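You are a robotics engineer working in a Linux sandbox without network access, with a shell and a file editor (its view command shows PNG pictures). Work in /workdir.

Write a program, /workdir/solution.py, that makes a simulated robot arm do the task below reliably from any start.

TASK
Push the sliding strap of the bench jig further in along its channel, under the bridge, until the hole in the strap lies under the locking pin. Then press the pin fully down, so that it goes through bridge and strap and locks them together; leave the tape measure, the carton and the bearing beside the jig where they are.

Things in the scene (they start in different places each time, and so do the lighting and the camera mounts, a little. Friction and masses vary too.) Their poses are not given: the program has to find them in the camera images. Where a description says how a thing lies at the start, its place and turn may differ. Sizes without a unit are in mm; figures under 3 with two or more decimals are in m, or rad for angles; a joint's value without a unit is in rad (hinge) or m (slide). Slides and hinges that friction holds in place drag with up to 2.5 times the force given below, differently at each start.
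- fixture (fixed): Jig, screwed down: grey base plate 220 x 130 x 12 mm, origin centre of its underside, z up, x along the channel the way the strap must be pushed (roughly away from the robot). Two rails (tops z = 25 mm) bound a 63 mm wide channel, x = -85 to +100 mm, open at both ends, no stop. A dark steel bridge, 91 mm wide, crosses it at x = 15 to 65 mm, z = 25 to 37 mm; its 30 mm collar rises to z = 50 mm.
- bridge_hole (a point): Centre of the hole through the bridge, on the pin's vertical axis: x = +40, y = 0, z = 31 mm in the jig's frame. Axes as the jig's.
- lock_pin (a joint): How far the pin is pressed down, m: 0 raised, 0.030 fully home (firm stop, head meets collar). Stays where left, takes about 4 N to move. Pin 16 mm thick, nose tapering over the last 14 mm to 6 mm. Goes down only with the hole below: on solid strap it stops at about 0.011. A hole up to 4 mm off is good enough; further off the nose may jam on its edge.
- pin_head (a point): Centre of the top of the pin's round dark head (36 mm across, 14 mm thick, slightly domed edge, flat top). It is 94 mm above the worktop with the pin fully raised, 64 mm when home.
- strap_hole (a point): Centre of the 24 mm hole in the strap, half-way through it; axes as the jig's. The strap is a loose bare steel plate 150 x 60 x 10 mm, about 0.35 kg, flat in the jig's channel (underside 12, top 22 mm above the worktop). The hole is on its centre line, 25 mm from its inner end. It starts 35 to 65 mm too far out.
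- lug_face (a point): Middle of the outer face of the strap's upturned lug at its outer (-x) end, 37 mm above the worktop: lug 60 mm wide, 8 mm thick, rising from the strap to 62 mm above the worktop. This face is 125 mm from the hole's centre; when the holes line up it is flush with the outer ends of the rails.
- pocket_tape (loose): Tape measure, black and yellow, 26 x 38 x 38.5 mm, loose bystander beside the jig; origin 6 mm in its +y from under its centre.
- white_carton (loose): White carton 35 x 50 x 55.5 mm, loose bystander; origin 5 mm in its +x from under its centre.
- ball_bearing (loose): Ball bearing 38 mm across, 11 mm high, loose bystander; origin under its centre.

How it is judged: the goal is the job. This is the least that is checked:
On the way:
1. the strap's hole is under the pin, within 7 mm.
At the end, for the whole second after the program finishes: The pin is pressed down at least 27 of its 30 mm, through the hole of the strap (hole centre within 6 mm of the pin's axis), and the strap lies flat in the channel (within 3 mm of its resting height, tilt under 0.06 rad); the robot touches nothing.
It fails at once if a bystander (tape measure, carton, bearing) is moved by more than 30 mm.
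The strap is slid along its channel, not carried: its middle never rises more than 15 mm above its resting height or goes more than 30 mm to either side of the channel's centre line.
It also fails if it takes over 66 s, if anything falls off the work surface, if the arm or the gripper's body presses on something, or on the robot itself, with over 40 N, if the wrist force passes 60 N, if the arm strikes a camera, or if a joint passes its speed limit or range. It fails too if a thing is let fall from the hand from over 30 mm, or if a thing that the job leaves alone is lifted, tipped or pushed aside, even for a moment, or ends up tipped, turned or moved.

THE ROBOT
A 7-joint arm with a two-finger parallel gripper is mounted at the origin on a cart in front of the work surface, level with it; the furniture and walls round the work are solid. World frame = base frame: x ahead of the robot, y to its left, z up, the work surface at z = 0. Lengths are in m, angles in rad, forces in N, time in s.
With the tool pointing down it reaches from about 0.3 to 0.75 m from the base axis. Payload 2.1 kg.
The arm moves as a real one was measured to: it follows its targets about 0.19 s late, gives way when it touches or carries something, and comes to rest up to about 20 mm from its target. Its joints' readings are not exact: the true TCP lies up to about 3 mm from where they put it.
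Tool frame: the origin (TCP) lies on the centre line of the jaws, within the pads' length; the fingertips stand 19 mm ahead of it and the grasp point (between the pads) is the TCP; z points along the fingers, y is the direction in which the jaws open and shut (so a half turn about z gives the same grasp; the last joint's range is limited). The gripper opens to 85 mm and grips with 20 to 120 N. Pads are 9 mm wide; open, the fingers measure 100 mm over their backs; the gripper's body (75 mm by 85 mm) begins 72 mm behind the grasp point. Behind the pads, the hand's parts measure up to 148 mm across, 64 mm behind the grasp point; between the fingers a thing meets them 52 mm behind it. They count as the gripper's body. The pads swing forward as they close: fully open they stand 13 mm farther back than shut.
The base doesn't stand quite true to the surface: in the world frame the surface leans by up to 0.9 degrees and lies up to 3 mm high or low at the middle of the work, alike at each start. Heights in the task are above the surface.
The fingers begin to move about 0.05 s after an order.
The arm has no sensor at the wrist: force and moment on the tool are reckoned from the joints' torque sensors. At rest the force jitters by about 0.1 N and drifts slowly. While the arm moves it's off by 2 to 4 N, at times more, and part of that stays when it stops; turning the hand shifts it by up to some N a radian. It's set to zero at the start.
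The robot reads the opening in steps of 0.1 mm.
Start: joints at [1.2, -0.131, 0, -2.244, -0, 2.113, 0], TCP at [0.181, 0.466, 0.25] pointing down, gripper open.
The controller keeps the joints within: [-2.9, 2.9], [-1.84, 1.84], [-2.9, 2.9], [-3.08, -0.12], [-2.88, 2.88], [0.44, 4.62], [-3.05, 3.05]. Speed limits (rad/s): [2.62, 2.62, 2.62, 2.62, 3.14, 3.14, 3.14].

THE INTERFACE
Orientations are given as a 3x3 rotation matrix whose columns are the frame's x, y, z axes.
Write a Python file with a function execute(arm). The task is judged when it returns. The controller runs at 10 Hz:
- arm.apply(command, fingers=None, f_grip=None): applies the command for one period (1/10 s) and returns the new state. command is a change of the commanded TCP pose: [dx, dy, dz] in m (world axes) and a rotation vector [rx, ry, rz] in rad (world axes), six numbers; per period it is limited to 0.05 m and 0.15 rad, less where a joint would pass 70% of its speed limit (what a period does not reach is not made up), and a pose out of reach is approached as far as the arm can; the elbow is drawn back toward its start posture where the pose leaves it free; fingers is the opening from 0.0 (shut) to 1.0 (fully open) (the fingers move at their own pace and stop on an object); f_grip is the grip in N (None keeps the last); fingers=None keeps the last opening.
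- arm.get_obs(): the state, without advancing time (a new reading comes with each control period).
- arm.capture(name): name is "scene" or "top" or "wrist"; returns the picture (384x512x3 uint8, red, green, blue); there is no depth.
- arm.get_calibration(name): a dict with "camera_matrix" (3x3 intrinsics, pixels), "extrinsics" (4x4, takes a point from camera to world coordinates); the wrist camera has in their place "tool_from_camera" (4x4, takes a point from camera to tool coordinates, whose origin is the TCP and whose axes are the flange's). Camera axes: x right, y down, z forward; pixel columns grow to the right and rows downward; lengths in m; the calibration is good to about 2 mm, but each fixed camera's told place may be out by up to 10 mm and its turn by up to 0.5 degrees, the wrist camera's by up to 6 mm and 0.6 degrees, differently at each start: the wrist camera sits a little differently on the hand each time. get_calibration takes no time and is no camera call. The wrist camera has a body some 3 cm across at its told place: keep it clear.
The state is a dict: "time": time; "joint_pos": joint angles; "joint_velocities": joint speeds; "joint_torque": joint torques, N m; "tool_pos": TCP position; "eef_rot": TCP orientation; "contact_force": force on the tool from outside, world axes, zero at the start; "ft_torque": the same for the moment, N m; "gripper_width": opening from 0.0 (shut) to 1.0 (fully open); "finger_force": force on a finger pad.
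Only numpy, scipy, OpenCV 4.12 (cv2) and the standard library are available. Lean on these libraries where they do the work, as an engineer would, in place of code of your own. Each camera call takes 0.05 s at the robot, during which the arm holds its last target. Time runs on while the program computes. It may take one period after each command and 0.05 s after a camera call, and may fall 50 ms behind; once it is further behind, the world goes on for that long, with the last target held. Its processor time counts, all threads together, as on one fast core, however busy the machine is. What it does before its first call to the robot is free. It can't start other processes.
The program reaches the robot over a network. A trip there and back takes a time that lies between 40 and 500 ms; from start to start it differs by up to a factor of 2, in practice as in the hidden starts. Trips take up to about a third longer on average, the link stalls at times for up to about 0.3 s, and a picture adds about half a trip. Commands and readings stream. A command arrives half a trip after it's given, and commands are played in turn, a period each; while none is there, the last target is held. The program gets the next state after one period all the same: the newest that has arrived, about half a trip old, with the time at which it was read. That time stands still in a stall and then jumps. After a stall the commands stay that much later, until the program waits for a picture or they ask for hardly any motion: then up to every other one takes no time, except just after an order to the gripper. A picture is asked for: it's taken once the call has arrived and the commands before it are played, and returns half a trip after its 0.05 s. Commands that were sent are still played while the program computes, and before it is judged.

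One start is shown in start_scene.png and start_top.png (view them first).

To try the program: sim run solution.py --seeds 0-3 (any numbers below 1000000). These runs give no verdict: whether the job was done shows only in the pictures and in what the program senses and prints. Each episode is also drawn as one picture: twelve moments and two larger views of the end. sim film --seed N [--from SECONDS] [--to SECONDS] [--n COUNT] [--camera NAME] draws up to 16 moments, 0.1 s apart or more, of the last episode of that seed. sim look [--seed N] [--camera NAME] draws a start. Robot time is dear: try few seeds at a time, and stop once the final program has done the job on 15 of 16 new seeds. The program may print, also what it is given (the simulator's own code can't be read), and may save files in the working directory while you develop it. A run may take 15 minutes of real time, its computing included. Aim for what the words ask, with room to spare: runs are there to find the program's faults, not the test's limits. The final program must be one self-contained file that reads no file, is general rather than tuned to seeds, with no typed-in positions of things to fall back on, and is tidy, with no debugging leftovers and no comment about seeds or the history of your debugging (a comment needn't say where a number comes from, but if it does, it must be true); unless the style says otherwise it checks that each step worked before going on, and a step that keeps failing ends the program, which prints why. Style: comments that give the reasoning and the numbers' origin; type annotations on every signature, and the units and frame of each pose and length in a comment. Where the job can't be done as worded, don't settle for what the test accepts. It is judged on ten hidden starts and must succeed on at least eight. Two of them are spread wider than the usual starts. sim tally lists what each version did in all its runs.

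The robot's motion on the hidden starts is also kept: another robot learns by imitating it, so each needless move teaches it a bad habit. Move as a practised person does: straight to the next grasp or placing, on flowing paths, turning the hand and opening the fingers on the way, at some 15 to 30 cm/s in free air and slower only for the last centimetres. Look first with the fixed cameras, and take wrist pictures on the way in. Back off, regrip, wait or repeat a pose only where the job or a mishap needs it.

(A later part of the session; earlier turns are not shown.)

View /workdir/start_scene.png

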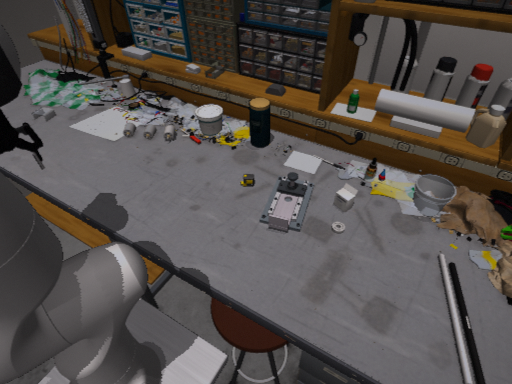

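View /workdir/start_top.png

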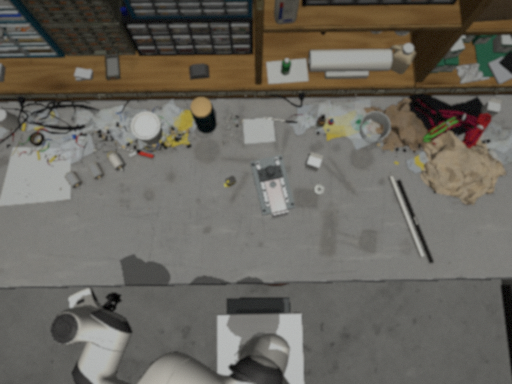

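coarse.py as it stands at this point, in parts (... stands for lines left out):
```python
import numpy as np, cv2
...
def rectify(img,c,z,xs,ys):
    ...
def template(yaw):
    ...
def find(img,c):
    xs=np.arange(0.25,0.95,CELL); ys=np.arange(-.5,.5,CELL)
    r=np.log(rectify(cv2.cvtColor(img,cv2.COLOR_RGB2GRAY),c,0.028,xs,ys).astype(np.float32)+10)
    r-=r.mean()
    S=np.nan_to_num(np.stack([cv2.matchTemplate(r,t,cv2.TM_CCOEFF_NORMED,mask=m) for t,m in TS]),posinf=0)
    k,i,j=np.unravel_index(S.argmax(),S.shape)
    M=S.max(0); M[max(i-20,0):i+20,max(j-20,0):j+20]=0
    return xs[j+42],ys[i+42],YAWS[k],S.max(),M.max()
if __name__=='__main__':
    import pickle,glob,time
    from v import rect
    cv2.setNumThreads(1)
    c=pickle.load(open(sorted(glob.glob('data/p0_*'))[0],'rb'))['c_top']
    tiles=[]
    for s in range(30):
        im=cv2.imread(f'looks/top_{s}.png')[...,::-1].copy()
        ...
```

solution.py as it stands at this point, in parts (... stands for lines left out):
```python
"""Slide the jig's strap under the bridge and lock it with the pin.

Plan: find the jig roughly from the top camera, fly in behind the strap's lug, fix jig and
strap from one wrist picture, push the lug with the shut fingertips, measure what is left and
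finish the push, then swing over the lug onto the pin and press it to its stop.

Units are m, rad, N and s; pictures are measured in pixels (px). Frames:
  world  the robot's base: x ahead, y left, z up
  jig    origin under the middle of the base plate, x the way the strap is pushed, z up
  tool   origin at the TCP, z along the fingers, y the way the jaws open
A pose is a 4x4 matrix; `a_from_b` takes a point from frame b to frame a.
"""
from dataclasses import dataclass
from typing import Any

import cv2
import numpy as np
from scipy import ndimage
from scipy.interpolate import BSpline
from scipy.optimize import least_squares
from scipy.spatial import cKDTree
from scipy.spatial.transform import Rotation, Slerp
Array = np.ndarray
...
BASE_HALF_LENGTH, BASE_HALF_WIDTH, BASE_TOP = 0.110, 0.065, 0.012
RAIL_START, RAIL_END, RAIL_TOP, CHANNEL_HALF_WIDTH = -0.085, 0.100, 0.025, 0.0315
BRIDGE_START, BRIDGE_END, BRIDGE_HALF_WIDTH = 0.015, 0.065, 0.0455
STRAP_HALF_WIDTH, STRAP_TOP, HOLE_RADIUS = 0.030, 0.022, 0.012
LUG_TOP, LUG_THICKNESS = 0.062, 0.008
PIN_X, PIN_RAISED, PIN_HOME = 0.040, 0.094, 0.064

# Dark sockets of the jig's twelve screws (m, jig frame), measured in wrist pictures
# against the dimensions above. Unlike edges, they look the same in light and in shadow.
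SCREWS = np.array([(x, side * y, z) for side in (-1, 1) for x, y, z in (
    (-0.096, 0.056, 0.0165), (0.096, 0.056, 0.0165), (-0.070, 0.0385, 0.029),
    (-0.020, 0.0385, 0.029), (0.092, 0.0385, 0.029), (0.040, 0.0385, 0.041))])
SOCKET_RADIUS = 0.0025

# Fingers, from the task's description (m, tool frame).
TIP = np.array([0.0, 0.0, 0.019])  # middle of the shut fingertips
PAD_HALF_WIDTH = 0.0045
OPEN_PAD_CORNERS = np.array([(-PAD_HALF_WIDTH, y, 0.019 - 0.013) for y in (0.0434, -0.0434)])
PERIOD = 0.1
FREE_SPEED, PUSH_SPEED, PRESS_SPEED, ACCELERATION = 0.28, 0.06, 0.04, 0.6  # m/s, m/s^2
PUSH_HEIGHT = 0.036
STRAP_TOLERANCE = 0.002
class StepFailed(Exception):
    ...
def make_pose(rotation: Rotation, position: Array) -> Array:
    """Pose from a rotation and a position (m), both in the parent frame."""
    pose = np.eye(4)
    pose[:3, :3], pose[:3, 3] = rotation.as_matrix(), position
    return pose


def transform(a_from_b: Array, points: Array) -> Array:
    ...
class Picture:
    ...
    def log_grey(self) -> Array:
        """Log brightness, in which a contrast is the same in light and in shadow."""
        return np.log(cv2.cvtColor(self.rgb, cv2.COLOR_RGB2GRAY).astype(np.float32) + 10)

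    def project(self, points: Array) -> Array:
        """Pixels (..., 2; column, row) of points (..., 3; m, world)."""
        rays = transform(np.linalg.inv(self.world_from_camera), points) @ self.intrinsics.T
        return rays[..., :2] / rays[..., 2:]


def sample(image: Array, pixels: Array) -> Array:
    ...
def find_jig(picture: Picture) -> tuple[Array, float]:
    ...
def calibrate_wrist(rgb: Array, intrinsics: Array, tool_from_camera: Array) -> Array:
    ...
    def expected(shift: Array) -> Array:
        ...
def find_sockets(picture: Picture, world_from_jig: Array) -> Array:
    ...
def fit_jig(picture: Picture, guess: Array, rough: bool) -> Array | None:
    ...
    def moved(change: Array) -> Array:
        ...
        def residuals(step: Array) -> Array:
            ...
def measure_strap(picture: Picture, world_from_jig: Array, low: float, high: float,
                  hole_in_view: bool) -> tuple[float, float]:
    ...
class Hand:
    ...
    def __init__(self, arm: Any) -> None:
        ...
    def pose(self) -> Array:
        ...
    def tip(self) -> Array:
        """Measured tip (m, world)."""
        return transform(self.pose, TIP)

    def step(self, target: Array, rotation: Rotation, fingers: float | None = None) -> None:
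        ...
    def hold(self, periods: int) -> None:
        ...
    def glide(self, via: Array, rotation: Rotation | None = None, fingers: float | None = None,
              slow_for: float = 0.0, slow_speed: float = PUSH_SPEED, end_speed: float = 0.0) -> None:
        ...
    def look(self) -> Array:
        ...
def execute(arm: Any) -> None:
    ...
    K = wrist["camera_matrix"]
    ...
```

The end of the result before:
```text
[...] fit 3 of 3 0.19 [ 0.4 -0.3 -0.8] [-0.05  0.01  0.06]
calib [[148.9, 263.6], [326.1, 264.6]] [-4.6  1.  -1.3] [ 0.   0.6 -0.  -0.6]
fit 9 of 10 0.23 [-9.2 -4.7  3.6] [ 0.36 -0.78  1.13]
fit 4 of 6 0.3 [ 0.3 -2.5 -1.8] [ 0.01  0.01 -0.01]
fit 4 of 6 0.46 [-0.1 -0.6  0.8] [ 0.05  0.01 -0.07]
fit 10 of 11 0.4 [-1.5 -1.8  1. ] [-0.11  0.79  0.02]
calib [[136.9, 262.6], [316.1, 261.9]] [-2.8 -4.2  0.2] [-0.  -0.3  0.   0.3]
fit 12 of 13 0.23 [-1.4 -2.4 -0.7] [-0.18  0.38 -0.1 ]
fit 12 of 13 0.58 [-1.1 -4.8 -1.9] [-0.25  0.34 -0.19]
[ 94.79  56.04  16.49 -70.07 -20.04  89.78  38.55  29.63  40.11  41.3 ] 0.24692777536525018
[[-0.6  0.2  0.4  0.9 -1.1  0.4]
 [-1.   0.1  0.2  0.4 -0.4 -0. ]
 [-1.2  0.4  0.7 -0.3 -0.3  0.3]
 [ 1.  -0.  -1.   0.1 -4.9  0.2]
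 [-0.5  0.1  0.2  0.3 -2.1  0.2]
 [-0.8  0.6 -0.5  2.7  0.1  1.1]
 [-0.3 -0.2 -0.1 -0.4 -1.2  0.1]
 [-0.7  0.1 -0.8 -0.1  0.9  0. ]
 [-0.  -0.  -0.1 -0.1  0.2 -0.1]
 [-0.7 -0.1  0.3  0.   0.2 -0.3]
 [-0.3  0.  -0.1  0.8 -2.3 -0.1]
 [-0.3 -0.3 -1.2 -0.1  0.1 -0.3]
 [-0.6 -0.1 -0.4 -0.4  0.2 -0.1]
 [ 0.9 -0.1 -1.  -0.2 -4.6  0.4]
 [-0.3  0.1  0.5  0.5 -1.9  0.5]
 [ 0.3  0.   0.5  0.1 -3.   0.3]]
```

```bash
cd /workdir; python3 - <<'E'
s=open('solution.py').read()
s=s.replace('''(-0.096, 0.056, 0.0165), (0.096, 0.056, 0.0165), (-0.070, 0.0385, 0.029),
    (-0.020, 0.0385, 0.029), (0.092, 0.0385, 0.029), (0.040, 0.0385, 0.041))''','''(-0.095, 0.056, 0.0165), (0.095, 0.056, 0.0165), (-0.070, 0.0385, 0.0296),
    (-0.020, 0.0385, 0.0296), (0.090, 0.0385, 0.0296), (0.040, 0.0385, 0.0414))''')
open('solution.py','w').write(s)
E
cat > prof.py <<'E'
import pickle,glob
from solution import *
def mk(im,o,K,tfc): return Picture(im,K,make_pose(Rotation.from_matrix(o['eef_rot']),o['tool_pos'])@tfc)
def prof(p,J,offs,edges):
    image=np.log(cv2.GaussianBlur(p.rgb.astype(np.float32),(0,0),.6)+10);out=[]
    for pts,n in edges:
        pl=pts-offs[:,None,None]*[1,0,0]
        a,b=(sample(image,p.project(transform(J,pl+s*.0006*n))) for s in(-1,1))
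        out.append(np.sqrt(np.percentile(np.linalg.norm(a-b,axis=-1),35,axis=1)))
    return np.array(out)
al=np.linspace(-1,1,24)[:,None];ac=al*[0,.027,0];X=np.array([1.,0,0])
outer=np.sign(al)*(0.021+np.abs(al)*.006)*[0,1,0]
def arc(m): a=m+al[:,0]*1.2;r=np.c_[np.cos(a),np.sin(a),0*a];return (r*.012+[.04,0,.022],r)
ims=[]
for f in sorted(glob.glob('data/r_*')):
    d=pickle.load(open(f,'rb'));K=d['cal']['wrist']['camera_matrix'];c=d['cal']['top']
    J,_=find_jig(Picture(d['pics'][0][1],c['camera_matrix'],c['extrinsics']))
    tfc=calibrate_wrist(d['pics'][1][1],K,d['cal']['wrist']['tool_from_camera'])
    for i,(_,im,o,_) in enumerate(d['pics'][1:4]):
        p=mk(im,o,K,tfc);J=fit_jig(p,J,i==0)
        if i==0: offs=np.arange(.02,.08,.00025);E=[(ac+[-.085,0,.012],X),(ac+[-.085,0,.062],X),(ac+[-.077,0,.062],X),arc(0),arc(np.pi)]
        else:
            tip=transform(np.linalg.inv(J),transform(make_pose(Rotation.from_matrix(o['eef_rot']),o['tool_pos']),TIP));s=-.085-tip[0]-.0045
            offs=s+np.arange(-.01,.01,.0001);E=[(ac+[-.085,0,.012],X),(outer+[-.085,0,.062],X),(outer+[-.085,0,.022],X)];print('  tip',(tip*1e3).round(1),'s_tip',round(s*1e3,1))
        P=prof(p,J,offs,E);print(i,(offs[P.argmax(1)]*1e3).round(1),P.max(1).round(2),round(offs[P.mean(0).argmax()]*1e3,1))
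        im=np.full((250,480,3),255,np.uint8)
        for q,col in zip(list(P)+[P.mean(0)],[(255,0,0),(0,160,0),(0,0,255),(200,200,0),(0,200,200)][:len(P)]+[(0,0,0)]):
            cv2.polylines(im,[np.int32(np.c_[np.linspace(0,479,len(q)),249-q*220])],False,col,1+(col==(0,0,0)))
        if i: cv2.line(im,(240,0),(240,250),(128,128,128))
        ims.append(cv2.rectangle(im,(0,0),(479,249),(0,0,0)))
while len(ims)%3: ims.append(ims[0]*0)
cv2.imwrite('t.png',np.vstack([np.hstack(ims[i:i+3]) for i in range(0,len(ims),3)])[...,::-1])
E
python3 prof.py | grep -v calib
```

View /workdir/t.png

```text
fit 8 of 9 0.09 [  4.7 -15.    3.2] [-0.89 -0.9  -1.34]
0 [27.  56.  64.  56.  56.8] [0.7  0.77 0.77 0.67 0.42] 56.0
fit 4 of 4 0.14 [-1.3 -1.7 -1.4] [ 0.03 -0.   -0.04]
  tip [-91.7   5.2  35.2] s_tip 2.2
1 [-5.9 -7.6  9.4] [0.36 1.18 0.38] -7.6
fit 4 of 4 0.21 [ 0.7  0.1 -0.1] [-0.06  0.02  0.05]
  tip [-86.9   5.1  35.1] s_tip -2.6
2 [-11.5 -12.4  -3.9] [0.38 1.26 0.38] -12.1
fit 9 of 9 0.09 [ 0.9 -7.1 -0.3] [ 0.35 -1.13  0.54]
0 [35.8 36.3 44.3 44.8 37. ] [0.18 0.3  0.3  0.57 0.36] 36.3
fit 4 of 4 0.14 [-0.7 -0.5 -0.9] [-0.04 -0.01  0.04]
  tip [-96.3  -4.6  37.8] s_tip 6.8
1 [ 5.6  6.4 12.3] [0.38 0.36 0.39] 5.8
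fit 8 of 9 0.12 [ 1.4 16.3  2.7] [-0.4  -1.49  2.12]
0 [25.5 53.  61.  53.5 53.8] [0.54 0.59 0.59 0.48 0.46] 53.3
fit 4 of 4 0.49 [-1.3 -0.8 -0.4] [ 0.04 -0.01 -0.04]
  tip [-93.8   3.2  35.5] s_tip 4.3
1 [-2.9 -5.1 10.8] [0.35 1.13 0.31] -4.9
fit 8 of 9 0.07 [14.2  4.6  0.6] [-0.67 -0.77  1.24]
0 [35.5 64.5 72.5 65.  65.8] [0.62 0.68 0.68 0.58 0.4 ] 65.0
fit 3 of 3 0.07 [ 0.1 -0.4 -0.6] [ 0.01  0.   -0.01]
  tip [-106.3    3.9   43.2] s_tip 16.8
1 [24.9 14.4 14.4] [0.62 0.69 0.47] 14.5
fit 9 of 10 0.13 [-9.5 -4.7  3.7] [ 0.43 -1.12  1.13]
0 [49.5 72.3 74.5 47.5 47.8] [0.69 0.74 0.59 0.66 0.39] 47.3
fit 4 of 6 0.08 [-0.1 -2.5 -1.3] [-0.01  0.01  0.02]
  tip [-95.6   1.4  36.5] s_tip 6.1
1 [-0.5 -0.6  4.8] [0.43 0.49 0.45] 6.8
fit 4 of 6 0.2 [-0.1 -0.5  0.8] [ 0.06  0.01 -0.07]
  tip [-89.8   2.3  35.6] s_tip 0.3
2 [-8.2 -9.7 -1. ] [0.41 0.64 0.45] 0.9
```

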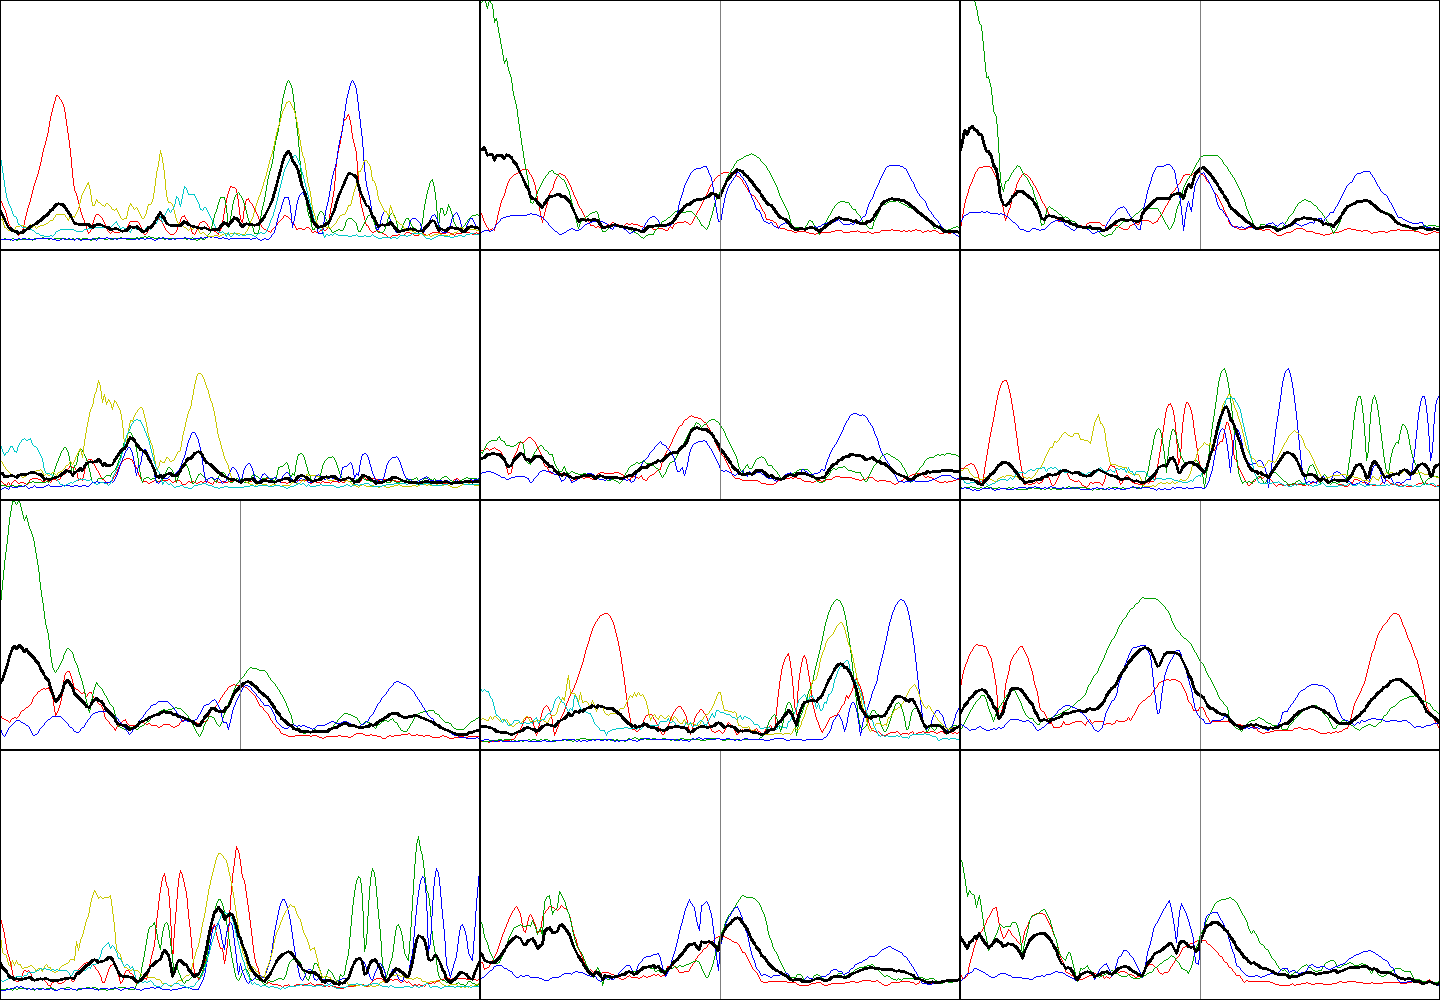

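```bash
cd /workdir; cat > solution.py <<'E'
"""Slide the jig's strap under the bridge and lock it with the pin.

The top camera finds the jig roughly. One wrist picture on the way in fixes jig and strap.
The shut fingertips push the lug nearly home, a wrist picture tells what is left, and a short
push finishes. The hand then swings over the lug onto the pin and presses it to its stop.

Units are m, rad, N and s; pictures are measured in pixels (px). Frames:
  world  the robot's base: x ahead, y left, z up
  jig    origin under the middle of the base plate, x the way the strap is pushed, z up
  tool   origin at the TCP, z along the fingers, y the way the jaws open
A pose is a 4x4 matrix; `a_from_b` takes a point from frame b to frame a.
"The tip" is the middle of the shut fingertips. "To go" is how far the strap still has to
slide along the jig's x until its hole is under the pin (negative when it is too far in).
"""
from dataclasses import dataclass
from typing import Any

import cv2
import numpy as np
from scipy import ndimage
from scipy.interpolate import BSpline
from scipy.optimize import least_squares
from scipy.spatial import cKDTree
from scipy.spatial.transform import Rotation, Slerp

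Array = np.ndarray
cv2.setNumThreads(1)  # the processor time of all threads is charged, so more gain nothing

# The jig, from the task's description (m, jig frame).
BASE_HALF_LENGTH, BASE_HALF_WIDTH, BASE_TOP = 0.110, 0.065, 0.012
RAIL_START, RAIL_END, RAIL_TOP, CHANNEL_HALF_WIDTH = -0.085, 0.100, 0.025, 0.0315
BRIDGE_START, BRIDGE_END, BRIDGE_HALF_WIDTH = 0.015, 0.065, 0.0455
STRAP_HALF_WIDTH, STRAP_TOP, HOLE_RADIUS = 0.030, 0.022, 0.012
LUG_TOP, LUG_THICKNESS = 0.062, 0.008
PIN_X, PIN_RAISED, PIN_HOME = 0.040, 0.094, 0.064

# Sockets of the jig's twelve screws (m, jig frame), measured in wrist pictures against the
# dimensions above. Unlike edges, they look alike in light and in shadow.
SCREWS = np.array([(x, side * y, z) for side in (-1, 1) for x, y, z in (
    (-0.095, 0.056, 0.0165), (0.095, 0.056, 0.0165), (-0.070, 0.0385, 0.0296),
    (-0.020, 0.0385, 0.0296), (0.090, 0.0385, 0.0296), (0.040, 0.0385, 0.0414))])

# The fingers, from the task's description (m, tool frame). The open pads' corners stand
# 13 mm behind the shut tips; in wrist pictures they measure 0.9 mm wider than 85 mm / 2.
TIP = np.array([0.0, 0.0, 0.019])
PAD_HALF_WIDTH = 0.0045
OPEN_PAD_CORNERS = np.array([(-PAD_HALF_WIDTH, y, 0.006) for y in (0.0434, -0.0434)])

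PERIOD = 0.1  # s, one command
FREE_SPEED, PUSH_SPEED, FINE_SPEED = 0.28, 0.07, 0.04  # m/s
ACCELERATION = 0.6  # m/s^2
GRIP = 60.0  # N, keeps the shut fingers together as one pusher

PUSH_HEIGHT = 0.036  # m, jig z of the tip: low on the lug, yet 11 mm above the rails
TIP_X_WHEN_HOME = RAIL_START - PAD_HALF_WIDTH  # m, jig x of the tip on a flush lug
# The pin takes a hole 4 mm off. With 1.5 mm of side play and 0.5 mm of measuring error,
# 2 mm short leaves room to spare. Too far in costs a detour, so 3 mm are accepted there.
SHORT_LIMIT, OVER_LIMIT = 0.002, 0.003  # m


class StepFailed(Exception):
    """A step did not work and could not be put right."""


# ---------------------------------------------------------------- geometry

def make_pose(rotation: Rotation, position: Array) -> Array:
    """Pose from a rotation and a position (m), both in the parent frame."""
    pose = np.eye(4)
    pose[:3, :3], pose[:3, 3] = rotation.as_matrix(), position
    return pose


def transform(a_from_b: Array, points: Array | list) -> Array:
    """Points (..., 3; m) of frame b, in frame a."""
    return np.asarray(points) @ a_from_b[:3, :3].T + a_from_b[:3, 3]


def plane_grid(xs: Array, ys: Array, z: float) -> Array:
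    """Points (len(ys), len(xs), 3; m) of a level grid, in the frame of its arguments."""
    return np.stack(np.broadcast_arrays(xs[None, :], ys[:, None], z), axis=-1)


# ---------------------------------------------------------------- seeing

@dataclass
class Picture:
    rgb: Array
    intrinsics: Array  # 3x3, px
    world_from_camera: Array  # pose, m

    def log_grey(self) -> Array:
        """Log brightness, in which a contrast is the same in light and in shadow."""
        return np.log(cv2.cvtColor(self.rgb, cv2.COLOR_RGB2GRAY).astype(np.float32) + 10)

    def project(self, points: Array) -> Array:
        """Pixels (..., 2; column, row) of points (..., 3; m, world)."""
        rays = transform(np.linalg.inv(self.world_from_camera), points) @ self.intrinsics.T
        return rays[..., :2] / rays[..., 2:]


def sample(image: Array, pixels: Array) -> Array:
    """Bilinear values of an image at a grid of pixels (n, m, 2; column, row)."""
    return cv2.remap(image, pixels.astype(np.float32), None, cv2.INTER_LINEAR,
                     borderMode=cv2.BORDER_REPLICATE)


def find_jig(picture: Picture) -> tuple[Array, float]:
    """Rough world_from_jig (m) from a fixed camera, and the correlation of the match.

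    A drawing of the jig (dark bridge, bright rails and strap) is matched to a plan view.
    """
    cell, half = 0.005, 25  # m per cell; cells from the drawing's middle to its border
    # The jig's middle is sought wherever the arm could do the job (m, world).
    margin = half * cell
    xs = np.arange(0.35 - margin, 0.80 + margin, cell)
    ys = np.arange(-0.40 - margin, 0.40 + margin, cell)
    view = sample(picture.log_grey(), picture.project(plane_grid(xs, ys, RAIL_TOP)))
    view -= view.mean()
    grid_x, grid_y = np.meshgrid(*2 * [np.arange(-half, half + 1) * cell])
    matches = []
    for yaw in np.radians(np.arange(-64, 65, 4)):  # the jig points roughly away from the robot
        x = grid_x * np.cos(yaw) + grid_y * np.sin(yaw)
        y = np.abs(grid_y * np.cos(yaw) - grid_x * np.sin(yaw))
        shade = np.zeros(x.shape, np.float32)
        shade[(x < BRIDGE_START) & (y < STRAP_HALF_WIDTH)] = 0.5
        shade[(x > RAIL_START) & (x < RAIL_END)
              & (y > CHANNEL_HALF_WIDTH) & (y < BRIDGE_HALF_WIDTH)] = 1.0
        shade[(x > BRIDGE_START) & (x < BRIDGE_END) & (y < BRIDGE_HALF_WIDTH)] = -1.2
        plate = ((np.abs(x) < BASE_HALF_LENGTH) & (y < BASE_HALF_WIDTH)).astype(np.float32)
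        scores = cv2.matchTemplate(view, cv2.GaussianBlur(shade, (0, 0), 0.7),
                                   cv2.TM_CCOEFF_NORMED, mask=plate)
        _, score, _, place = cv2.minMaxLoc(np.nan_to_num(scores, posinf=0.0))
        matches.append((score, yaw, place))
    score, yaw, (column, row) = max(matches)
    position = np.array([xs[column + half], ys[row + half], 0.0])
    return make_pose(Rotation.from_euler("z", yaw), position), score


def calibrate_wrist(rgb: Array, intrinsics: Array, tool_from_camera: Array) -> Array:
    """tool_from_camera (m), shifted so that the open pads' corners fall where they are seen.

    The told mount may be 6 mm out. It is kept if the corners are not seen clearly.
    """
    grey = cv2.cvtColor(rgb, cv2.COLOR_RGB2GRAY)
    reach, zoom = 24, 4  # px searched each way (11 mm at the pads); sub-pixel steps per px
    told = Picture(rgb, intrinsics, tool_from_camera)  # its "world" is the tool frame
    seen = []
    for centre, inward in zip(np.round(told.project(OPEN_PAD_CORNERS)), (1, -1)):
        patch = cv2.resize(cv2.getRectSubPix(grey, (2 * reach + 1,) * 2, tuple(centre)),
                           None, fx=zoom, fy=zoom)
        # The pad is the black region that enters the patch from below.
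        _, labels = cv2.connectedComponents((patch < np.percentile(patch, 2) + 22).astype(np.uint8))
        entering = labels[-1][labels[-1] > 0]
        if entering.size == 0:
            return tool_from_camera
        rows, columns = np.nonzero(labels == np.bincount(entering).argmax())
        corner = np.argmin(rows - 0.5 * inward * columns)
        seen.append(centre - reach + (np.array([columns[corner], rows[corner]]) + 0.5) / zoom - 0.5)
    fit = least_squares(lambda shift: (told.project(OPEN_PAD_CORNERS - shift) - seen).ravel(),
                        np.zeros(3), x_scale=1e-3)
    if np.linalg.norm(fit.x) > 0.011 or np.abs(fit.fun).max() > 2.5:  # m, px
        return tool_from_camera
    return make_pose(Rotation.identity(), fit.x) @ tool_from_camera


def find_sockets(picture: Picture, world_from_jig: Array) -> Array:
    """Pixels (n, 2) of screw sockets near the jig: spots darker than all of a ring round them."""
    cell, radius = 0.0005, 7  # m per cell; cells (a ring of 3.5 mm lies on the screw's head)
    # In a plan view every socket is round and of about one size, whatever the viewpoint.
    plan = plane_grid(np.arange(-0.150, 0.150, cell), np.arange(-0.105, 0.105, cell), RAIL_TOP)
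    pixels = picture.project(transform(world_from_jig, plan)).astype(np.float32)
    view = sample(picture.log_grey(), pixels)
    ring = cv2.circle(np.zeros((2 * radius + 1,) * 2, np.uint8), (radius, radius), radius, 1)
    depth = cv2.erode(cv2.GaussianBlur(view, (0, 0), 1), ring) - cv2.GaussianBlur(view, (0, 0), 2)
    count, labels = cv2.connectedComponents((depth > 0.12).astype(np.uint8))
    if count == 1:
        return np.empty((0, 2))
    centres = np.array(ndimage.center_of_mass(depth, labels, range(1, count)))
    return sample(pixels, centres[:, None, ::-1])[:, 0]


def fit_jig(picture: Picture, guess: Array, rough: bool) -> Array | None:
    """world_from_jig (m) from the screws in a wrist picture; None if too few are found.

    A `rough` guess comes from a fixed camera. Any other comes from an earlier wrist picture;
    its turn is then trusted, since at the lug the hand hides all but three or four screws.
    """
    if rough:
        span, yaws, needed = 0.045, np.radians(np.arange(-9, 10, 1.5)), 6  # m, rad, screws
        spread = np.array([span, span, 0.005, 0.02, 0.02, 0.1])  # of the guess: m, then rad
    else:
        span, yaws, needed = 0.009, np.zeros(1), 2
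        spread = np.array([0.005, 0.005, 0.003, 0.004, 0.004, 0.004])
    sockets = find_sockets(picture, guess)
    if len(sockets) < needed:
        return None
    nearest = cKDTree(sockets)

    def moved(change: Array) -> Array:
        """The guess after a shift (m) and a turn (rad), both in the jig frame."""
        return guess @ make_pose(Rotation.from_rotvec(change[3:]), change[:3])

    # A search over shifts and yaws tells which socket belongs to which screw.
    steps = np.arange(-span, span + 1e-6, 0.003)
    shifts = plane_grid(steps, steps, 0.0).reshape(-1, 3)
    votes = []
    for yaw in yaws:
        screws = Rotation.from_euler("z", yaw).apply(SCREWS) + shifts[:, None]
        misses, _ = nearest.query(picture.project(transform(guess, screws)), distance_upper_bound=7)
        cost = (np.minimum(misses, 7) ** 2).sum(axis=1)
        votes.append((cost.min(), *shifts[cost.argmin()], 0.0, 0.0, yaw))
    change = np.array(min(votes)[1:])

    for gate in (7.0, 3.0, 2.0):  # px; a tightening gate sheds wrong pairs
        misses, index = nearest.query(picture.project(transform(moved(change), SCREWS)))
        found = misses < gate
        if found.sum() < needed:
            return None

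        def residuals(step: Array) -> Array:
            """Misses (px), and the guess as a prior weighed against 0.5 px of noise."""
            pixels = picture.project(transform(moved(change + step), SCREWS[found]))
            return np.r_[(pixels - sockets[index[found]]).ravel(), 0.5 * (change + step) / spread]

        change = change + least_squares(residuals, np.zeros(6), loss="soft_l1", f_scale=0.7,
                                        x_scale=1e-3, ftol=1e-4).x
    return moved(change)


def edge_contrast(picture: Picture, world_from_jig: Array, edges: list[tuple[Array, Array]],
                  to_go: Array) -> Array:
    """How well the strap's edges show in the picture, for each trial value of to_go (m).

    An edge is its points (m) and normals, in the jig frame with the strap home. The result is
    a step in log colour, averaged geometrically so that one strong shadow line cannot win.
    """
    image = np.log(cv2.GaussianBlur(picture.rgb.astype(np.float32), (0, 0), 0.6) + 10)
    contrasts = []
    for points, normals in edges:
        placed = points - to_go[:, None, None] * [1, 0, 0]
        before, behind = (
            sample(image, picture.project(transform(world_from_jig, placed + across * normals)))
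            for across in (-0.0006, 0.0006))  # m, about a pixel
        # A low percentile asks for contrast along most of the edge.
        contrasts.append(np.percentile(np.linalg.norm(before - behind, axis=-1), 35, axis=1))
    return np.exp(np.log(np.array(contrasts) + 0.02).mean(axis=0)) - 0.02


def lug_edge(depth: float, z: float, gap: float = 0.0) -> tuple[Array, Array]:
    """An edge across the lug, `depth` behind its outer face and at height z (m, jig frame).

    The middle is left out for `gap` (m) to either side.
    """
    half = np.linspace(gap, STRAP_HALF_WIDTH - 0.003, 12)
    points = plane_grid(np.array([RAIL_START + depth]), np.r_[-half, half], z)[:, 0]
    return points, np.array([1.0, 0.0, 0.0])


def measure_strap_from_afar(picture: Picture, world_from_jig: Array) -> float:
    """The strap's way to go (m), from the lug's edges and the near and far rim of the hole."""
    edges = [lug_edge(0, BASE_TOP), lug_edge(0, LUG_TOP), lug_edge(LUG_THICKNESS, LUG_TOP)]
    for middle in (0, np.pi):
        angles = middle + np.linspace(-1.2, 1.2, 24)
        radial = np.c_[np.cos(angles), np.sin(angles), np.zeros_like(angles)]
        edges.append((HOLE_RADIUS * radial + [PIN_X, 0, STRAP_TOP], radial))
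    trials = np.arange(0.020, 0.085, 0.0005)  # it starts 35 to 65 mm out
    return float(trials[edge_contrast(picture, world_from_jig, edges, trials).argmax()])


def measure_strap_at_tip(picture: Picture, world_from_jig: Array, tip: Array) -> float:
    """The strap's way to go (m), while the tip (m, world) rests on the lug.

    The tip's place gives it to about 2 mm, which keeps the search for the lug's edges clear
    of look-alikes. It also stands in where the light leaves those edges too faint.
    """
    by_touch = TIP_X_WHEN_HOME - transform(np.linalg.inv(world_from_jig), tip)[0]
    edges = [lug_edge(0, BASE_TOP), lug_edge(0, LUG_TOP, gap=0.021)]  # fingers hide the middle
    trials = by_touch + np.arange(-0.0035, 0.0035, 0.0001)
    contrast = edge_contrast(picture, world_from_jig, edges, trials)
    return float(trials[contrast.argmax()] if contrast.max() > 0.04 else by_touch)


# ---------------------------------------------------------------- moving

class Hand:
    """Steers the tip along smooth paths and keeps track of what has been commanded."""

    def __init__(self, arm: Any) -> None:
        self.arm = arm
        self.state = arm.get_obs()
        self.target = self.tip  # commanded tip, m, world
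        self.rotation = Rotation.from_matrix(self.state["eef_rot"])  # commanded, world
        wrist = arm.get_calibration("wrist")
        self.intrinsics, self.tool_from_camera = wrist["camera_matrix"], wrist["tool_from_camera"]

    @property
    def pose(self) -> Array:
        """Measured world_from_tool (m)."""
        return make_pose(Rotation.from_matrix(self.state["eef_rot"]), self.state["tool_pos"])

    @property
    def tip(self) -> Array:
        """Measured tip (m, world)."""
        return transform(self.pose, TIP)

    def step(self, target: Array, rotation: Rotation, fingers: float | None = None) -> None:
        """Command one period: tip to `target` (m, world), tool to `rotation` (world)."""
        shift = (target - rotation.apply(TIP)) - (self.target - self.rotation.apply(TIP))
        turn = (rotation * self.rotation.inv()).as_rotvec()
        self.state = self.arm.apply(np.r_[shift, turn], fingers=fingers,
                                    f_grip=None if fingers is None else GRIP)
        self.target, self.rotation = target, rotation

    def glide(self, via: Array | list, rotation: Rotation | None = None,
              fingers: float | None = None, slow_for: float = 0.0,
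              slow_speed: float = FINE_SPEED, end_speed: float = 0.0) -> None:
        """One flowing move to the last of the points `via` (m, world), rounding the others.

        The hand turns to `rotation` (world) and the fingers move on the way. The last
        `slow_for` (m) are gone at `slow_speed`, and the move ends at `end_speed` (m/s).
        """
        controls = np.vstack([self.target, via])
        degree = min(2, len(controls) - 1)
        knots = np.pad(np.linspace(0, 1, len(controls) - degree + 1), degree, mode="edge")
        path = BSpline(knots, controls, degree)(np.linspace(0, 1, 400))
        gone = np.r_[0, np.cumsum(np.linalg.norm(np.diff(path, axis=0), axis=1))]
        midway = (gone[1:] + gone[:-1]) / 2
        left = gone[-1] - midway
        speed = np.minimum(FREE_SPEED, np.sqrt(np.minimum.reduce([
            2 * ACCELERATION * midway,
            slow_speed ** 2 + 2 * ACCELERATION * np.maximum(left - slow_for, 0),
            end_speed ** 2 + 2 * ACCELERATION * left])))
        times = np.r_[0, np.cumsum(np.diff(gone) / speed)]
        final = self.rotation if rotation is None else rotation
        turning = Slerp([0, gone[-1]], Rotation.concatenate([self.rotation, final]))
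        ticks = np.linspace(0, times[-1], int(np.ceil(times[-1] / PERIOD)) + 1)[1:]
        for done in np.interp(ticks, times, gone):
            self.step(np.array([np.interp(done, gone, axis) for axis in path.T]),
                      turning(done), fingers)

    def settle(self, periods: int = 3) -> None:
        """Let the arm, which follows 0.19 s late, finish its move."""
        for _ in range(periods):
            self.step(self.target, self.rotation)

    def look(self, calibrate: bool = False) -> Picture:
        """A wrist picture at rest, so that the late pose reading belongs to it."""
        self.settle()
        rgb = self.arm.capture("wrist")
        self.state = self.arm.get_obs()
        if calibrate:
            self.tool_from_camera = calibrate_wrist(rgb, self.intrinsics, self.tool_from_camera)
        return Picture(rgb, self.intrinsics, self.pose @ self.tool_from_camera)


def working_rotation(world_from_jig: Array) -> Rotation:
    """The tool's rotation (world) for the whole job: tool x along the channel, tips leading.

    Leaning puts the fingertips alone on the lug and shows the camera more of the jig. Near
    the base it would fold the elbow to its limit, so there the hand stands straighter.
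    """
    radius = np.hypot(*transform(world_from_jig, [-0.150, 0, 0])[:2])  # m, of the push's start
    lean = np.interp(radius, [0.34, 0.42], np.radians([3, 10]))
    return Rotation.from_matrix(world_from_jig[:3, :3]) * Rotation.from_euler("xy", [np.pi, -lean])


# ---------------------------------------------------------------- the job

def survey(arm: Any) -> Array:
    """Rough world_from_jig (m). The slanting scene camera is asked only if the top one is unsure."""
    matches = []
    for name in ("top", "scene"):
        camera = arm.get_calibration(name)
        jig, score = find_jig(Picture(arm.capture(name), camera["camera_matrix"], camera["extrinsics"]))
        if score > 0.75:
            return jig
        matches.append((score, jig))
    score, jig = max(matches, key=lambda match: match[0])
    if score < 0.5:
        raise StepFailed("the fixed cameras do not show the jig")
    return jig


def approach(hand: Hand, rough_jig: Array) -> tuple[Array, float]:
    """Fly in above the lug and look. Returns world_from_jig (m) and the way to go (m)."""
    # From here (m, jig frame) the camera sees lug, hole and bridge between the open fingers.
    view = transform(rough_jig, [-0.150, 0, 0.135])
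    # The path bows outward at the mean radius of its ends, to stay clear of the base.
    bow = (hand.target + view) / 2
    bow[:2] *= (np.hypot(*hand.target[:2]) + np.hypot(*view[:2])) / 2 / np.hypot(*bow[:2])
    hand.glide([bow, view], working_rotation(rough_jig))
    for first_try in (True, False):
        if not first_try:  # higher and farther in, the whole jig is in view
            hand.glide([transform(rough_jig, [-0.110, 0, 0.175])])
        picture = hand.look(calibrate=first_try)
        jig = fit_jig(picture, rough_jig, rough=True)
        if jig is not None:
            return jig, measure_strap_from_afar(picture, jig)
    raise StepFailed("the wrist camera does not show the jig where the fixed camera put it")


def push_from_above(hand: Hand, jig: Array, to_go: float) -> None:
    """Come down behind the lug, shutting the fingers, and push on without a stop.

    `jig` is world_from_jig (m) and to_go is in m. Joint friction holds the arm 2 to 13 mm
    behind its target, so this push ends short, which is the side that is easy to correct.
    """
    contact = TIP_X_WHEN_HOME - to_go
    behind = contact - 0.018  # m, jig x: clear of the lug by more than the arm's error
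    path = [(behind, 0, LUG_TOP + 0.018), (behind, 0, PUSH_HEIGHT),
            (contact, 0, PUSH_HEIGHT), (TIP_X_WHEN_HOME - 0.002, 0, PUSH_HEIGHT)]
    hand.glide(transform(jig, path), working_rotation(jig), fingers=0.0,
               slow_for=to_go + 0.012, slow_speed=PUSH_SPEED)


def leave_lug() -> list[tuple[float, float, float]]:
    """Control points (m, jig frame) that take the tip off a flush lug and above it.

    Friction swallows some 10 mm when the arm reverses, so it is sent well back as it rises.
    """
    return [(TIP_X_WHEN_HOME - 0.028, 0, PUSH_HEIGHT + 0.008), (TIP_X_WHEN_HOME - 0.020, 0, 0.120)]


def draw_back(hand: Hand, jig: Array) -> float:
    """Hook a strap that is too far in and draw it out a little. Returns the new way to go (m).

    `jig` is world_from_jig (m). The hand ends above and behind the lug, ready to push again.
    """
    drawn = 0.015  # m to go afterwards, give or take the arm's error
    hooked = RAIL_START + LUG_THICKNESS + PAD_HALF_WIDTH - drawn  # m, jig x of the tip
    inside = hooked + drawn + 0.035
    path = leave_lug() + [(inside, 0, 0.120), (inside, 0, 0.080), (inside, 0, 0.045),
                          (inside - 0.015, 0, 0.045), (hooked, 0, 0.045)]
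    hand.glide(transform(jig, path), slow_for=0.045)
    hand.settle()
    path = [(hooked + 0.030, 0, 0.050), (hooked + 0.030, 0, 0.120), (hooked - 0.040, 0, 0.110)]
    hand.glide(transform(jig, path))
    return drawn + 0.010  # m, erring outward keeps the next descent clear of the lug


def slide_strap(hand: Hand, jig: Array, to_go: float) -> Array:
    """Bring the hole under the pin, from to_go (m) away. Returns a refined world_from_jig (m)."""
    push_from_above(hand, jig, to_go)
    for _ in range(6):
        picture = hand.look()
        refined = fit_jig(picture, jig, rough=False)
        if refined is None:
            continue
        jig = refined
        to_go = measure_strap_at_tip(picture, jig, hand.tip)
        if -OVER_LIMIT <= to_go <= SHORT_LIMIT:
            print(f"strap in place, {to_go * 1e3:+.1f} mm to go")
            return jig
        if to_go > 0:
            # Friction is already taken up in this direction, so the arm follows one to one.
            hand.glide([hand.target + to_go * jig[:3, 0]], slow_for=to_go)
        else:
            push_from_above(hand, jig, draw_back(hand, jig))
    hand.glide(transform(jig, leave_lug()))
    raise StepFailed(f"the strap is not seen in place (last seen {to_go * 1e3:+.1f} mm to go)")


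def press_down(hand: Hand, jig: Array, unloaded: float) -> float:
    """Press until the pin stands firm. Returns its head's height above home (m).

    `jig` is world_from_jig (m); `unloaded` is the vertical force reading (N) in free air.
    """
    up = jig[:3, 2]
    # The leaning fingertips touch with their rear edge, this much below the tip (m).
    edge_drop = PAD_HALF_WIDTH * abs(hand.rotation.as_matrix()[:, 0] @ up)

    def above_home() -> float:
        """Measured height of the touching edge above the pin's home (m, jig z)."""
        return float((hand.tip - jig[:3, 3]) @ up - edge_drop - PIN_HOME)

    # The arm gives way by about 1.5 mm per N, so its target sinks up to 45 mm below home.
    for _ in range(round((PIN_RAISED - PIN_HOME + 0.045) / (FINE_SPEED * PERIOD))):
        before, read_at = above_home(), hand.state["time"]
        hand.step(hand.target - FINE_SPEED * PERIOD * up, hand.rotation)
        force = hand.state["contact_force"][2] - unloaded
        stopped = hand.state["time"] > read_at and abs(before - above_home()) < 0.0005
        # The pin drags with at most 10 N, so standing still under 11 N at home is its stop.
        # Higher up, 22 N are allowed for the nose to centre the strap.
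        if stopped and force > (11.0 if above_home() < 0.003 else 22.0):
            return above_home()
    hand.settle(5)
    return above_home()


def lock(hand: Hand, jig: Array) -> None:
    """Swing from the lug onto the pin, press it home and lift off; `jig` is world_from_jig (m)."""
    unloaded = hand.state["contact_force"][2]
    # The arm comes to the pin moving the way it pushed, so it will lag about as it does now.
    lag = hand.target - hand.tip  # m, world
    lag -= (lag @ jig[:3, 2]) * jig[:3, 2]
    onto_pin = transform(jig, [(PIN_X, 0, z) for z in (0.130, 0.108, PIN_RAISED)]) + lag
    path = np.vstack([transform(jig, leave_lug()), onto_pin])
    for _ in range(2):
        hand.glide(path, slow_for=0.015, end_speed=FINE_SPEED)
        above_home = press_down(hand, jig, unloaded)
        hand.glide([onto_pin[0]])
        # Heights are good to about 2 mm. A jam is 5 mm or more too high, a miss far too low.
        if -0.006 < above_home < 0.0035:
            print(f"pin home, head measured {above_home * 1e3:+.1f} mm from its stop")
            return
        path = onto_pin[1:]
    raise StepFailed(f"the pin is not home: the press ended {above_home * 1e3:+.1f} mm from it")


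def execute(arm: Any) -> None:
    """Do the job, or print why it could not be done."""
    hand = Hand(arm)
    try:
        jig, to_go = approach(hand, survey(arm))
        lock(hand, slide_strap(hand, jig, to_go))
    except StepFailed as reason:
        print(f"stopped: {reason}")
    hand.settle()  # the arm is clear of the jig and at rest when the job is handed over
E
for s in $(seq 30 109); do p=$(sim look --seed $s --camera top | awk '{print $2}'); mv $p looks/top_$s.png; done
cat > t2.py <<'E'
import pickle,glob,time
from solution import *
d=pickle.load(open(sorted(glob.glob('data/p0_*'))[0],'rb'));c=d['c_top'];R=[]
for s in range(110):
    im=cv2.imread(f'looks/top_{s}.png')[...,::-1].copy();p=Picture(im,c['camera_matrix'],c['extrinsics']);J,sc=find_jig(p)
    u=np.int32(p.project(transform(J,[(-.16,-.08,.02),(.12,-.08,.02),(.12,.08,.02),(-.16,.08,.02)])))
    m=cv2.fillPoly(np.zeros(im.shape[:2],np.uint8),[u],255);p.rgb=cv2.inpaint(im,m,3,cv2.INPAINT_TELEA)
    R.append([s,J[0,3],J[1,3],np.degrees(np.arctan2(J[1,0],J[0,0])),sc,find_jig(p)[1]])
R=np.array(R);np.set_printoptions(suppress=True,precision=3);print(R.min(0),R.max(0));print(R[R[:,4].argsort()[:8]])
r=np.hypot(R[:,1],R[:,2]);print(R[r.argsort()[[0,1,2,-3,-2,-1]]])
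E
python3 t2.py
cat > replay.py <<'E'
import pickle,glob,sys
from solution import *
import solution as S
np.set_printoptions(suppress=True,precision=1,linewidth=200)
def pose(o): return make_pose(Rotation.from_matrix(o['eef_rot']),o['tool_pos'])
for f in sorted(glob.glob('data/r_*'))[int(sys.argv[1]):]:
    d=pickle.load(open(f,'rb'));K=d['cal']['wrist']['camera_matrix'];c=d['cal']['top'];T0=d['cal']['wrist']['tool_from_camera']
    J,sc=find_jig(Picture(d['pics'][0][1],c['camera_matrix'],c['extrinsics']));W=[p for p in d['pics'] if p[0]=='wrist']
    tfc=calibrate_wrist(W[0][1],K,T0);print(f[-12:],'top %.2f'%sc,J[:2,3]*1e3,'cal',(tfc-T0)[:3,3]*1e3)
    for i,(_,im,o,n) in enumerate(W):
        p=Picture(im,K,pose(o)@tfc);tip=transform(pose(o),TIP)
        if i and transform(np.linalg.inv(J),tip)[2]>.07: break
        J=fit_jig(p,J,i==0);last=n;lo=o
        ns=(cKDTree(find_sockets(p,J)).query(p.project(transform(J,SCREWS)))[0]<2).sum()
        if i==0:
            s0=measure_strap_from_afar(p,J);J0=J;n0=n
            e=[lug_edge(0,BASE_TOP),lug_edge(0,LUG_TOP),lug_edge(LUG_THICKNESS,LUG_TOP)]
            print('   far %.1f screws %d'%(s0*1e3,ns))
        else:
            t=transform(np.linalg.inv(J),tip);s=measure_strap_at_tip(p,J,tip)
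            ct=edge_contrast(p,J,[lug_edge(0,BASE_TOP),lug_edge(0,LUG_TOP,gap=.021)],np.array([s]))[0]
            print('   t %.1f screws %d tip'%(o['time'],ns),t*1e3,'touch %.1f edge %.1f contrast %.2f'%((TIP_X_WHEN_HOME-t[0])*1e3,s*1e3,ct))
    L=d['log'];tp=np.array([transform(np.linalg.inv(J),transform(pose(o),TIP)) for o in L])*1e3
    ip=lambda a:np.array([np.interp(np.arange(0,len(a)-1,.1),np.arange(len(a)),x) for x in a.T]).T
    a=ip(tp[n0:last]);a=a[(a[:,2]<66)&(a[:,2]>50)];g=(TIP_X_WHEN_HOME-s0)*1e3-a[:,0].max()
    q=np.array([o['joint_pos'] for o in L]);print('   descent gap %.1f  min z %.1f q4min %.2f q7 %.2f'%(g,tp[n0:last,2].min(),q[:,3].min(),abs(q[:,6]).max()))
    if len(L)>last+15:
        b=ip(tp[last:]);x0=transform(np.linalg.inv(J),transform(pose(lo),TIP))[0]*1e3;k=(b[:,2]>66).argmax()
        w=b[(b[:,0]>10)&(b[:,0]<25)];pr=tp[last:][tp[last:,0]>0];F=np.array([o['contact_force'] for o in L[last:]])
        cb=b[(b[:,0]>0)&(b[:,2]<96)]
        print('   leave: max fwd %.1f at lugtop %.1f; z before pin %.0f; touch'%(b[:k,0].max()-x0,b[k,0]-x0,w[:,2].min()),cb[0],'bottom',pr[pr[:,2].argmin()],'F',F[F[:,2].argmax()],'end',tp[-1],'T %.1f'%L[-1]['time'])
E
python3 replay.py 0
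```

```text
[  0.      0.515  -0.205 -32.      0.74    0.65 ] [109.      0.7     0.26   32.      0.95    0.845]
[[ 94.      0.56   -0.18  -12.      0.74    0.739]
 [ 90.      0.565   0.2    -8.      0.757   0.74 ]
 [106.      0.555  -0.205   0.      0.811   0.661]
 [ 20.      0.62   -0.035   4.      0.813   0.698]
 [ 76.      0.66    0.145  12.      0.833   0.73 ]
 [ 25.      0.63   -0.12   -8.      0.84    0.697]
 [ 70.      0.565   0.035  28.      0.843   0.695]
 [ 31.      0.68   -0.065  -4.      0.857   0.722]]
[[ 97.      0.515  -0.085  28.      0.871   0.766]
 [ 73.      0.525  -0.055  32.      0.891   0.659]
 [ 64.      0.525   0.1   -12.      0.881   0.736]
 [ 12.      0.66    0.24  -20.      0.923   0.745]
 [  2.      0.7    -0.085 -24.      0.889   0.675]
 [ 23.      0.69    0.16  -24.      0.887   0.738]]
220341.3.pkl top 0.91 [620.  95.] cal [-2.8 -4.2  0.2]
   far 56.0 screws 8
   t 6.5 screws 4 tip [-91.7   5.3  35.2] touch 2.2 edge 2.8 contrast 0.14
   t 7.5 screws 4 tip [-86.8   5.1  35.1] touch -2.7 edge -2.6 contrast 0.14
   descent gap 17.9  min z 34.3 q4min -2.61 q7 0.76
   leave: max fwd 0.0 at lugtop 0.1; z before pin 133; touch [39.6  1.1 96. ] bottom [40.   1.4 64.5] F [-11.8  -1.9  17.6] end [47.6 -0.1 95.2] T 12.5
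220400.6.pkl top 0.94 [500. 175.] cal [-3.1  0.8  4. ]
   far 36.5 screws 9
   t 5.3 screws 4 tip [-96.3  -4.6  37.8] touch 6.8 edge 6.2 contrast 0.12
   descent gap 17.3  min z 36.3 q4min -2.71 q7 1.39
220402.3.pkl top 0.81 [600. -75.] cal [0.1 0.1 2.1]
   far 53.0 screws 8
   t 6.7 screws 4 tip [-93.8   3.2  35.5] touch 4.3 edge 4.6 contrast 0.10
   descent gap 21.0  min z 35.3 q4min -2.76 q7 0.35
220402.7.pkl top 0.84 [ 600. -150.] cal [-2.3 -3.9  0.5]
   far 65.0 screws 8
   t 6.6 screws 3 tip [-106.3    3.9   43.2] touch 16.8 edge 15.1 contrast 0.22
   descent gap 26.9  min z 45.6 q4min -2.70 q7 0.16
220411.6.pkl top 0.89 [ 685. -100.] cal [-4.6  1.  -1.3]
   far 47.0 screws 9
   t 6.8 screws 4 tip [-95.6   1.4  36.5] touch 6.1 edge 6.8 contrast 0.11
   t 7.9 screws 4 tip [-89.9   2.3  35.6] touch 0.4 edge 1.0 contrast 0.10
   descent gap 21.7  min z 34.3 q4min -2.48 q7 0.45
   leave: max fwd 2.4 at lugtop 2.7; z before pin 131; touch [42.3 -1.9 95.4] bottom [42.4 -1.4 64.1] F [-11.8  -1.4  19.7] end [46.7  3.7 83.9] T 12.8
```

```bash
cd /workdir; cat > t3.py <<'E'
import pickle,glob,time
from solution import *
d=pickle.load(open(sorted(glob.glob('data/p0_*'))[0],'rb'));c=d['c_top'];R=[]
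for s in range(110):
    im=cv2.imread(f'looks/top_{s}.png')[...,::-1].copy();p=Picture(im,c['camera_matrix'],c['extrinsics']);J,sc=find_jig(p)
    box=lambda J:np.int32(p.project(transform(J,[(-.16,-.08,.02),(.12,-.08,.02),(.12,.08,.02),(-.16,.08,.02)])))
    m=cv2.fillPoly(np.zeros(im.shape[:2],np.uint8),[box(J)],255);p.rgb=cv2.inpaint(im,m,3,cv2.INPAINT_TELEA);J2,s2=find_jig(p)
    v=im.copy();cv2.polylines(v,[box(J)],True,(255,0,0));cv2.polylines(v,[box(J2)],True,(0,0,255))
    v=cv2.resize(v[90:290,120:400],None,fx=1.7,fy=1.7);cv2.putText(v,f'{s} {sc:.2f} {s2:.2f}',(5,20),0,.7,(255,255,0),2);R.append((sc-s2,v))
R.sort(key=lambda r:r[0]);V=[r[1] for r in R[:12]]
cv2.imwrite('t.png',np.vstack([np.hstack(V[i:i+4]) for i in(0,4,8)])[...,::-1])
E
python3 t3.py
```

View /workdir/t.png

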